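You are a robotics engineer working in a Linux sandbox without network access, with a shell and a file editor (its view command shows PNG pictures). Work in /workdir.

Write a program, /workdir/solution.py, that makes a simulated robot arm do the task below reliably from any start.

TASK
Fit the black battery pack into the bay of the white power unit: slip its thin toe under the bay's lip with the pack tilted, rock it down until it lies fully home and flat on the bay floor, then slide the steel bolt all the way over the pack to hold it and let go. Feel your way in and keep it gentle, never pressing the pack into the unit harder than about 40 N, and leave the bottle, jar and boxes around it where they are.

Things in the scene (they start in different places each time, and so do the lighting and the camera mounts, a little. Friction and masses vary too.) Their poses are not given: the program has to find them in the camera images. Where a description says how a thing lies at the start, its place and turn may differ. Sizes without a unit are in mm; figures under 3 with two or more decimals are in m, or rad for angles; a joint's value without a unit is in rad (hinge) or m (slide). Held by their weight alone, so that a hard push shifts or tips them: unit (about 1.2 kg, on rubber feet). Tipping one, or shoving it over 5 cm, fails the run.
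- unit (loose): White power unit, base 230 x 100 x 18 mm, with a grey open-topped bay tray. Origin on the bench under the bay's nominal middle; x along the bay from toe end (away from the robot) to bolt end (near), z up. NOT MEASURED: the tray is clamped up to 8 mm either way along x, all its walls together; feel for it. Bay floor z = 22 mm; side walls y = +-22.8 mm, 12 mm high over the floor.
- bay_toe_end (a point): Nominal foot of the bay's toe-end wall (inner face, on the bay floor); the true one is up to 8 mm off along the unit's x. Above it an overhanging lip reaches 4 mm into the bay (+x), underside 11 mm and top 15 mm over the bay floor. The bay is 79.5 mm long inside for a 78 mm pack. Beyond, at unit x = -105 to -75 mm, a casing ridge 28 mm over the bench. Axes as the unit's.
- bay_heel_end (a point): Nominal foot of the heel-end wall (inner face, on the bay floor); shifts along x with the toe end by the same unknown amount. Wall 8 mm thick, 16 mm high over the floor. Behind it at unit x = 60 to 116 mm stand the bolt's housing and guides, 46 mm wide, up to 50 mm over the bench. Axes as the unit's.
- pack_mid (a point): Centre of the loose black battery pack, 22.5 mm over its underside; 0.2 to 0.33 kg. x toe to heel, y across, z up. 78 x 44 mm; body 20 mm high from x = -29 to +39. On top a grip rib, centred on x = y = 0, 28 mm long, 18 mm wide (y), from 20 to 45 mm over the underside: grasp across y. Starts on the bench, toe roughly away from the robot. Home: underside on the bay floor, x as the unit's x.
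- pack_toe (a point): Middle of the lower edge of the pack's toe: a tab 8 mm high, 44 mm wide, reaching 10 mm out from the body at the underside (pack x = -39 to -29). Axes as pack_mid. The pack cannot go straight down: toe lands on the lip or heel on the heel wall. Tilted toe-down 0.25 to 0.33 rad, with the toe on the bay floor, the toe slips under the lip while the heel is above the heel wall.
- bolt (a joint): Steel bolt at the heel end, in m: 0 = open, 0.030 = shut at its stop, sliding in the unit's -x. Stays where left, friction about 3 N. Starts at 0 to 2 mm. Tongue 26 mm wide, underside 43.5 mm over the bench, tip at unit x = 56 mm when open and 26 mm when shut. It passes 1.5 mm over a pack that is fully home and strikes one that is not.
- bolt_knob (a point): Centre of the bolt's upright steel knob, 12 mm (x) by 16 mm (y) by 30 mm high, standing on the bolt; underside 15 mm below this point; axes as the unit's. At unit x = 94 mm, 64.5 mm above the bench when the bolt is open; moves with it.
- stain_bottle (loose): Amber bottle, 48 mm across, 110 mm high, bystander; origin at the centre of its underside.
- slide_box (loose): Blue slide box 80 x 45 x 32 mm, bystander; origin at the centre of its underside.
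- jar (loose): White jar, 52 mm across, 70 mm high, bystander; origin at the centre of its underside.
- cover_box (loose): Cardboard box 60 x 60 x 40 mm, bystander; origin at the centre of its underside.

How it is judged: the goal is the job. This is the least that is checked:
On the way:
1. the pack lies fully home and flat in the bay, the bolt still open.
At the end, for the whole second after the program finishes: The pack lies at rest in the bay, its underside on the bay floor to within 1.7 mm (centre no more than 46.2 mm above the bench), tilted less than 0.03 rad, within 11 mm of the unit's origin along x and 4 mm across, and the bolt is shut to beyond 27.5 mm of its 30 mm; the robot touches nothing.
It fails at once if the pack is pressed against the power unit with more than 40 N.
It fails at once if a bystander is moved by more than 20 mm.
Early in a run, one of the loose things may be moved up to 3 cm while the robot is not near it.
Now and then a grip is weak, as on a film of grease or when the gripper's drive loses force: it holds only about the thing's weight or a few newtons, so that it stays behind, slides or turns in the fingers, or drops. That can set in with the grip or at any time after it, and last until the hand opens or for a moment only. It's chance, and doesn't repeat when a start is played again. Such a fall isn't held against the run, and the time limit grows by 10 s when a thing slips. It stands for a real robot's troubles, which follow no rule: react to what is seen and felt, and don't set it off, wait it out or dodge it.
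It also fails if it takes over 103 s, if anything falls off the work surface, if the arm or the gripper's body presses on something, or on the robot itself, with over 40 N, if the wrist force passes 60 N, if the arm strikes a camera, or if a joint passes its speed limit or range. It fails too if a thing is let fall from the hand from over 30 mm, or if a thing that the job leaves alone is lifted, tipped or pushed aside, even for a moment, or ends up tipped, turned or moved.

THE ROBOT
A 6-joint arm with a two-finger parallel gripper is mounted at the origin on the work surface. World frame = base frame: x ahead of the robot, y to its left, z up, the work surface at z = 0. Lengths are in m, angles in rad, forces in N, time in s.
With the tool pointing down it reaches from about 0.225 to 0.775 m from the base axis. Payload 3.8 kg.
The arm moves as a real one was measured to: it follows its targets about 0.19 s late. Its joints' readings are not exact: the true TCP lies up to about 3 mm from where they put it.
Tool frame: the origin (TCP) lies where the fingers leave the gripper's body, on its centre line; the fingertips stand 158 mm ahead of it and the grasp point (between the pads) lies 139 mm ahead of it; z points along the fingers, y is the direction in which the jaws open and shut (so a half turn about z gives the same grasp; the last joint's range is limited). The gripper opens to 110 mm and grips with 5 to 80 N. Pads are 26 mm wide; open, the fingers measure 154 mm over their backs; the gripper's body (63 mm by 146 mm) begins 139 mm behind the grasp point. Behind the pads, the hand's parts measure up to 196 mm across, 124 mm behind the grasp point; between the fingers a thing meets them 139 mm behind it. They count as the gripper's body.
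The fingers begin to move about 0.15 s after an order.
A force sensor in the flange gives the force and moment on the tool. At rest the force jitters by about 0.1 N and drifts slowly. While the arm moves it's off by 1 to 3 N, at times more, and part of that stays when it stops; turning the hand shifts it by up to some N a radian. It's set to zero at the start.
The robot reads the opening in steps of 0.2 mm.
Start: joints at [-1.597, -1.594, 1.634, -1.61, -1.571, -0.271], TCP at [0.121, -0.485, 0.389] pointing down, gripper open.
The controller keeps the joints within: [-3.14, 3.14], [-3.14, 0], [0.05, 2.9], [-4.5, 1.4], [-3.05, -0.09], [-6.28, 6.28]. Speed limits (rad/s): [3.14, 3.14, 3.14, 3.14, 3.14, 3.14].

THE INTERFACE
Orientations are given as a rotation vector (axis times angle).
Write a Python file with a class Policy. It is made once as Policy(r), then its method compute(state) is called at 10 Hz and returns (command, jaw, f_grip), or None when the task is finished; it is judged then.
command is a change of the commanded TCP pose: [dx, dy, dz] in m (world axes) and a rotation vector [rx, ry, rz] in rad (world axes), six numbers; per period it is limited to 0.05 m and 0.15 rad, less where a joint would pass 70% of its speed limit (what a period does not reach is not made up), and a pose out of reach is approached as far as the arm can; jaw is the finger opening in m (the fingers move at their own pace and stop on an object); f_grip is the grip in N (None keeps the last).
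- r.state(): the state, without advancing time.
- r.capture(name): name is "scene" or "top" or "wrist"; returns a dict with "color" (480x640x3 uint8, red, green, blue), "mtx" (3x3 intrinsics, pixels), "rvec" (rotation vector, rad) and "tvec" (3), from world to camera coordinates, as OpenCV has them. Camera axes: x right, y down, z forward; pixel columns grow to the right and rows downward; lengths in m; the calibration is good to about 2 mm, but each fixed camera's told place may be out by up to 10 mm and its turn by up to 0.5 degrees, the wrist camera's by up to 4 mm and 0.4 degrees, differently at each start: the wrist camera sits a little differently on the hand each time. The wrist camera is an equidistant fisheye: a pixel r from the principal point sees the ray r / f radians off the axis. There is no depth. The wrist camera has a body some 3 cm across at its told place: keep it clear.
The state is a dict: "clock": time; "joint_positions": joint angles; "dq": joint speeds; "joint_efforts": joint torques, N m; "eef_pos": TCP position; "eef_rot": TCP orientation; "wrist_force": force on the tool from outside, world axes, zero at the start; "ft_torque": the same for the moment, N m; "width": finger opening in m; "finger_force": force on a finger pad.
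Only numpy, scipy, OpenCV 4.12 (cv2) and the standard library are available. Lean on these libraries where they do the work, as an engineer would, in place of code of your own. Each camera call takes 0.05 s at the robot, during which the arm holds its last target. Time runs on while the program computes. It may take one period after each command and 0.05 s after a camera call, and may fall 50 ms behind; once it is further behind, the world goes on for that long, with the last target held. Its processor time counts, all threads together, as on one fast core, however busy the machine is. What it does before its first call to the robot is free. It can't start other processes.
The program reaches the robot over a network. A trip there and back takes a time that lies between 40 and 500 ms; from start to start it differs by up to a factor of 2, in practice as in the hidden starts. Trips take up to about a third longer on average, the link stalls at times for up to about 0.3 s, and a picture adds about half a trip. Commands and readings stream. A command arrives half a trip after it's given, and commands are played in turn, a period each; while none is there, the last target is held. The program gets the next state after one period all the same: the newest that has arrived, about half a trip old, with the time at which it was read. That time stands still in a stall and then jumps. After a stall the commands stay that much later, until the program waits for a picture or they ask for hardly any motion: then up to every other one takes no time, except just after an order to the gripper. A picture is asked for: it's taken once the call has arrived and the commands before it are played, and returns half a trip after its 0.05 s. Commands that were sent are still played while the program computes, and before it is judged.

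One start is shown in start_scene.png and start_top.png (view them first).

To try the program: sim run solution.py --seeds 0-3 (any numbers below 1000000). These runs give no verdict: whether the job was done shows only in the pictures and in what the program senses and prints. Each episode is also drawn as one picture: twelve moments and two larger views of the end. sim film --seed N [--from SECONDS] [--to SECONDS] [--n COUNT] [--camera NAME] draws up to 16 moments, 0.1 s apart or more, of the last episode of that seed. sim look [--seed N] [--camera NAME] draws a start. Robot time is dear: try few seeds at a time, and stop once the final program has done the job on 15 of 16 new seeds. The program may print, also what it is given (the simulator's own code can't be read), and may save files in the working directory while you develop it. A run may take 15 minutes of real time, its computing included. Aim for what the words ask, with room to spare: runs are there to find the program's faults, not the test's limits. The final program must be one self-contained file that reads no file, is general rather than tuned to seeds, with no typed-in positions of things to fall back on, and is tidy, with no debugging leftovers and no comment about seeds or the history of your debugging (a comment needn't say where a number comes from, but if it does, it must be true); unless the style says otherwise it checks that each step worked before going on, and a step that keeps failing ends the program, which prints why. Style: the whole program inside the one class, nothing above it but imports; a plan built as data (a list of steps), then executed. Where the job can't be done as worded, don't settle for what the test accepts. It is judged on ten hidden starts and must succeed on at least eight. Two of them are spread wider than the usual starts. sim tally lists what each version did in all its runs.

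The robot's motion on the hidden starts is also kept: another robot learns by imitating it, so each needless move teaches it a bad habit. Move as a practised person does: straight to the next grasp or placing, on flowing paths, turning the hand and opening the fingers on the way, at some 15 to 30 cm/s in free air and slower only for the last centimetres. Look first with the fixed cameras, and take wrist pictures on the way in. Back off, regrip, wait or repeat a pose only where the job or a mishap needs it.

```bash
cd /workdir; ls -la; sim --help; nproc; python3 -V
```

View /workdir/start_scene.png

View /workdir/start_top.png

```text
total 820
drwxr-xr-x  3 agent agent   4096 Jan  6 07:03 .
drwxr-xr-x 23 root  root    4096 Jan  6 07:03 ..
drwxr-xr-x  2 agent agent   4096 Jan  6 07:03 pics
-rw-r--r--  1 agent agent 464209 Jan  1  1970 start_scene.png
-rw-r--r--  1 agent agent 357899 Jan  1  1970 start_top.png
usage: sim [-h] {run,look,film,tally} ...

positional arguments:
  {run,look,film,tally}

options:
  -h, --help            show this help message and exit
4
Python 3.13.15
```

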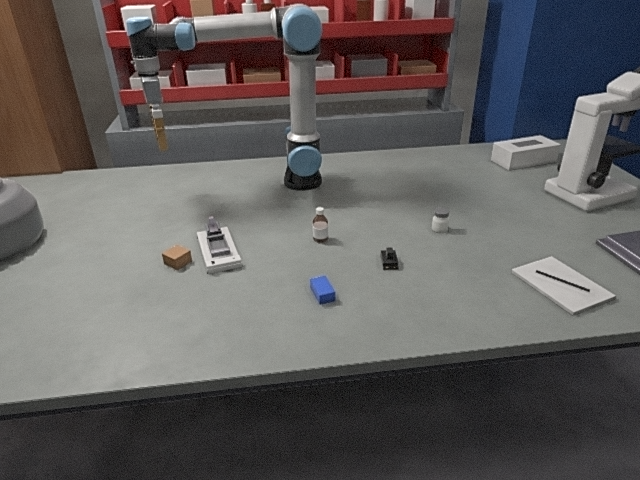

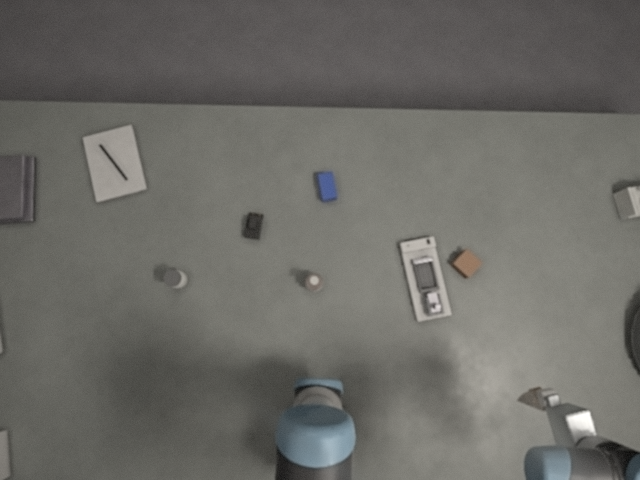

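```bash
cd /workdir; for c in run look film tally; do sim $c -h; done; sim look --seed 1 --camera wrist; for s in 1 2 3 4 5 6; do sim look --seed $s --camera top; done; ls pics; python3 -c "import cv2,scipy,numpy;print(cv2.__version__,scipy.__version__,numpy.__version__)"; python3 -c "import matplotlib"
```

```text
usage: sim run [-h] [--seeds SEEDS] [--film] program

positional arguments:
  program

options:
  -h, --help     show this help message and exit
  --seeds SEEDS
  --film
usage: sim look [-h] [--seed SEED] [--camera CAMERA]

options:
  -h, --help       show this help message and exit
  --seed SEED
  --camera CAMERA
usage: sim film [-h] [--seed SEED] [--from START] [--to STOP] [--n N]
                [--camera CAMERA]

options:
  -h, --help       show this help message and exit
  --seed SEED
  --from START
  --to STOP
  --n N
  --camera CAMERA
usage: sim tally [-h] [program]

positional arguments:
  program

options:
  -h, --help  show this help message and exit
picture: /workdir/pics/look_1.png
picture: /workdir/pics/look_2.png
picture: /workdir/pics/look_3.png
picture: /workdir/pics/look_4.png
picture: /workdir/pics/look_5.png
picture: /workdir/pics/look_6.png
picture: /workdir/pics/look_7.png
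look_1.png
look_2.png
look_3.png
look_4.png
look_5.png
look_6.png
look_7.png
4.12.0 1.16.1 2.3.5
Traceback (most recent call last):
  File "<string>", line 1, in <module>
    import matplotlib
ModuleNotFoundError: No module named 'matplotlib'
```

```bash
cd /workdir; python3 -c "
import cv2,numpy as np
I=[cv2.imread(f'pics/look_{i}.png') for i in range(2,8)]
print(I[0].shape)
cv2.imwrite('m.png',np.vstack([np.hstack(I[:3]),np.hstack(I[3:])]))"
```

View /workdir/m.png

View /workdir/pics/look_1.png

```text
(480, 640, 3)
```

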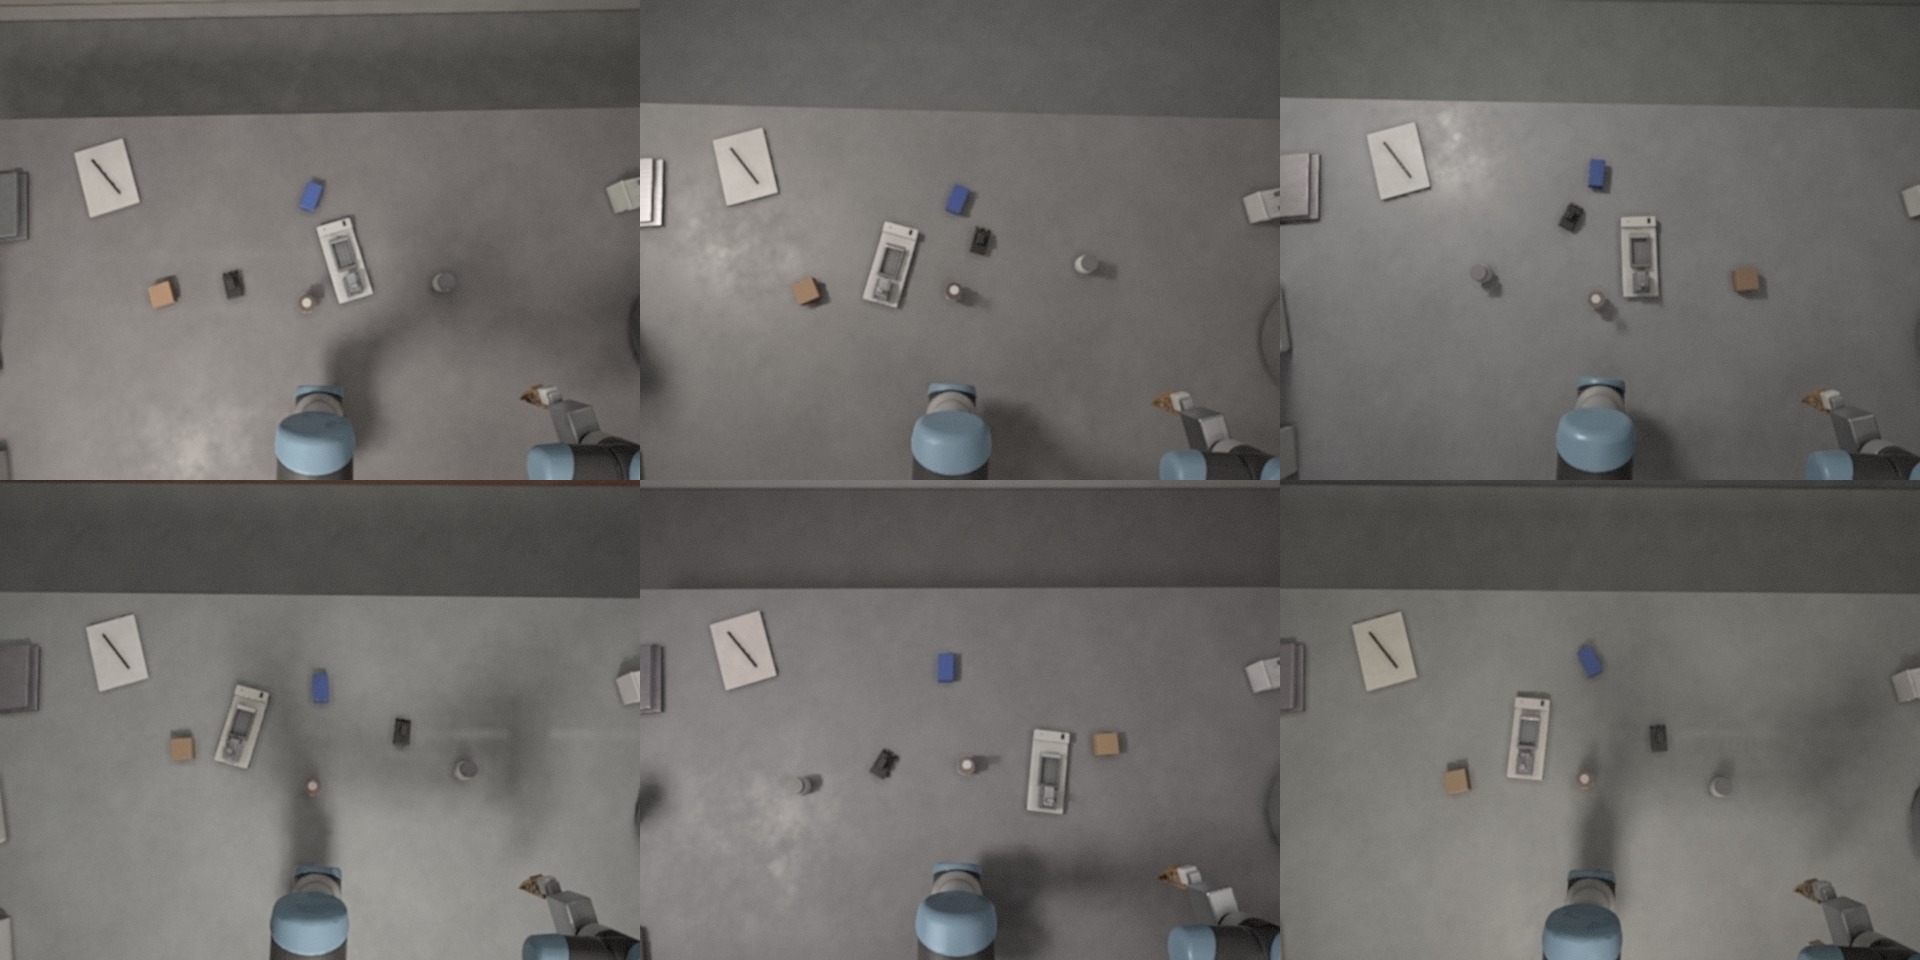

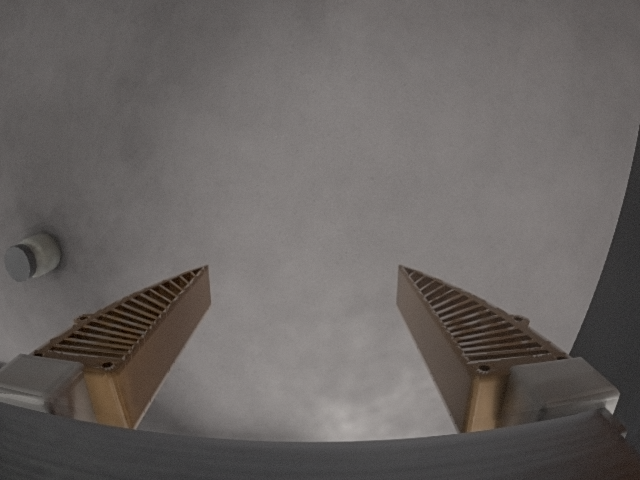

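```bash
cd /workdir; mkdir -p d; cat > probe0.py <<'E'
import numpy as np, pickle, time, os
class Policy:
    def __init__(s,r):
        s.r=r
        o={'st':r.state()}
        print(o['st'])
        for n in ('top','scene','wrist'):
            o[n]=r.capture(n); print(n,{k:v for k,v in o[n].items() if k!='color'}, r.state()['clock'])
        pickle.dump(o,open('/workdir/d/p0_%d.pkl'%len(os.listdir('/workdir/d')),'wb'))
    def compute(s,st): return None
E
sim run probe0.py --seeds 1-2; ls d pics
```

```text
seed 1: ran (2.03 s)
  peaks (forces smoothed over 0.04 s; joint_speed as a share of its limit): {'wrist_N': 0.03, 'joint_speed': 0.0}
  printed:
    {'clock': 0.0, 'joint_positions': array([-1.597296, -1.594296,  1.6338  , -1.610304, -1.5708  , -0.271296]), 'dq': array([-5.34345711e-05,  1.66823783e-04, -1.09371713e-03,  4.99835213e-04,
           -3.50284497e-04,  6.08672990e-04]), 'joint_efforts': array([ 2.55805244e-02, -2.36044761e+01, -2.45532824e+01, -2.83836646e+00,
            2.72292926e-02,  2.33779039e-02]), 'eef_pos': array([ 0.12118866, -0.4850898 ,  0.38890148]), 'eef_rot': array([-1.93359975e+00, -2.47604353e+00,  8.06952135e-06]), 'wrist_force': array([0., 0., 0.]), 'ft_torque': array([0.01146594, 0.00764352, 0.00432049]), 'finger_force': 0.0, 'width': 0.11050499999999999}
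    top {'mtx': array([[450.67288584,   0.        , 316.08200219],
           [  0.        , 450.67288584, 242.09122227],
           [  0.        ,   0.        ,   1.        ]]), 'rvec': array([ 2.10370622, -2.14754836,  0.18612824]), 'tvec': array([0.01714253, 0.56914394, 1.22356239])} 0.1833
    scene {'mtx': array([[487.85839591,   0.        , 319.39692748],
           [  0.        , 487.85839591, 239.31987742],
           [  0.        ,   0.        ,   1.        ]]), 'rvec': array([ 1.6694779 ,  1.45837443, -0.82719385]), 'tvec': array([-0.08595972, -0.23473106,  1.93708741])} 0.4083
    wrist {'mtx': array([[403.24273624,   0.        , 315.46721777],
           [  0.        , 403.24273624, 242.67242659],
           [  0.        ,   0.        ,   1.        ]]), 'rvec': array([-0.37806378,  3.07077963,  0.35436614]), 'tvec': array([-0.00403071,  0.45883041,  0.57284717])} 0.6417
seed 2: ran (2.03 s)
  peaks (forces smoothed over 0.04 s; joint_speed as a share of its limit): {'wrist_N': 0.03, 'joint_speed': 0.0}
  printed:
    {'clock': 0.0, 'joint_positions': array([-1.597296, -1.594296,  1.6338  , -1.610304, -1.5708  , -0.271296]), 'dq': array([-0.00012724, -0.00020271, -0.00021192,  0.00073802, -0.00063707,
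           -0.00034296]), 'joint_efforts': array([ 2.02298672e-02, -2.36265921e+01, -2.45666807e+01, -2.84259265e+00,
            1.78083880e-03, -1.80593880e-02]), 'eef_pos': array([ 0.12118866, -0.4850898 ,  0.38890148]), 'eef_rot': array([-1.93359975e+00, -2.47604353e+00,  8.06952135e-06]), 'wrist_force': array([0., 0., 0.]), 'ft_torque': array([-0.00017602,  0.00166575,  0.00125613]), 'finger_force': 0.0, 'width': 0.11050499999999999}
    top {'mtx': array([[450.67288584,   0.        , 316.08200219],
           [  0.        , 450.67288584, 242.09122227],
           [  0.        ,   0.        ,   1.        ]]), 'rvec': array([ 2.1539261 , -2.12500042,  0.21498833]), 'tvec': array([-0.01978187,  0.58317551,  1.23337164])} 0.2333
    scene {'mtx': array([[487.85839591,   0.        , 319.39692748],
           [  0.        , 487.85839591, 239.31987742],
           [  0.        ,   0.        ,   1.        ]]), 'rvec': array([ 1.68307183,  1.48163642, -0.85686248]), 'tvec': array([-0.05813792, -0.24632157,  1.95424446])} 0.4583
    wrist {'mtx': array([[403.24273624,   0.        , 315.46721777],
           [  0.        , 403.24273624, 242.67242659],
           [  0.        ,   0.        ,   1.        ]]), 'rvec': array([-0.37806345,  3.0707796 ,  0.35436604]), 'tvec': array([-0.00402603,  0.45882898,  0.5728466 ])} 0.6667
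2 run
d:
p0_0.pkl
p0_1.pkl

pics:
look_1.png
look_2.png
look_3.png
look_4.png
look_5.png
look_6.png
look_7.png
```

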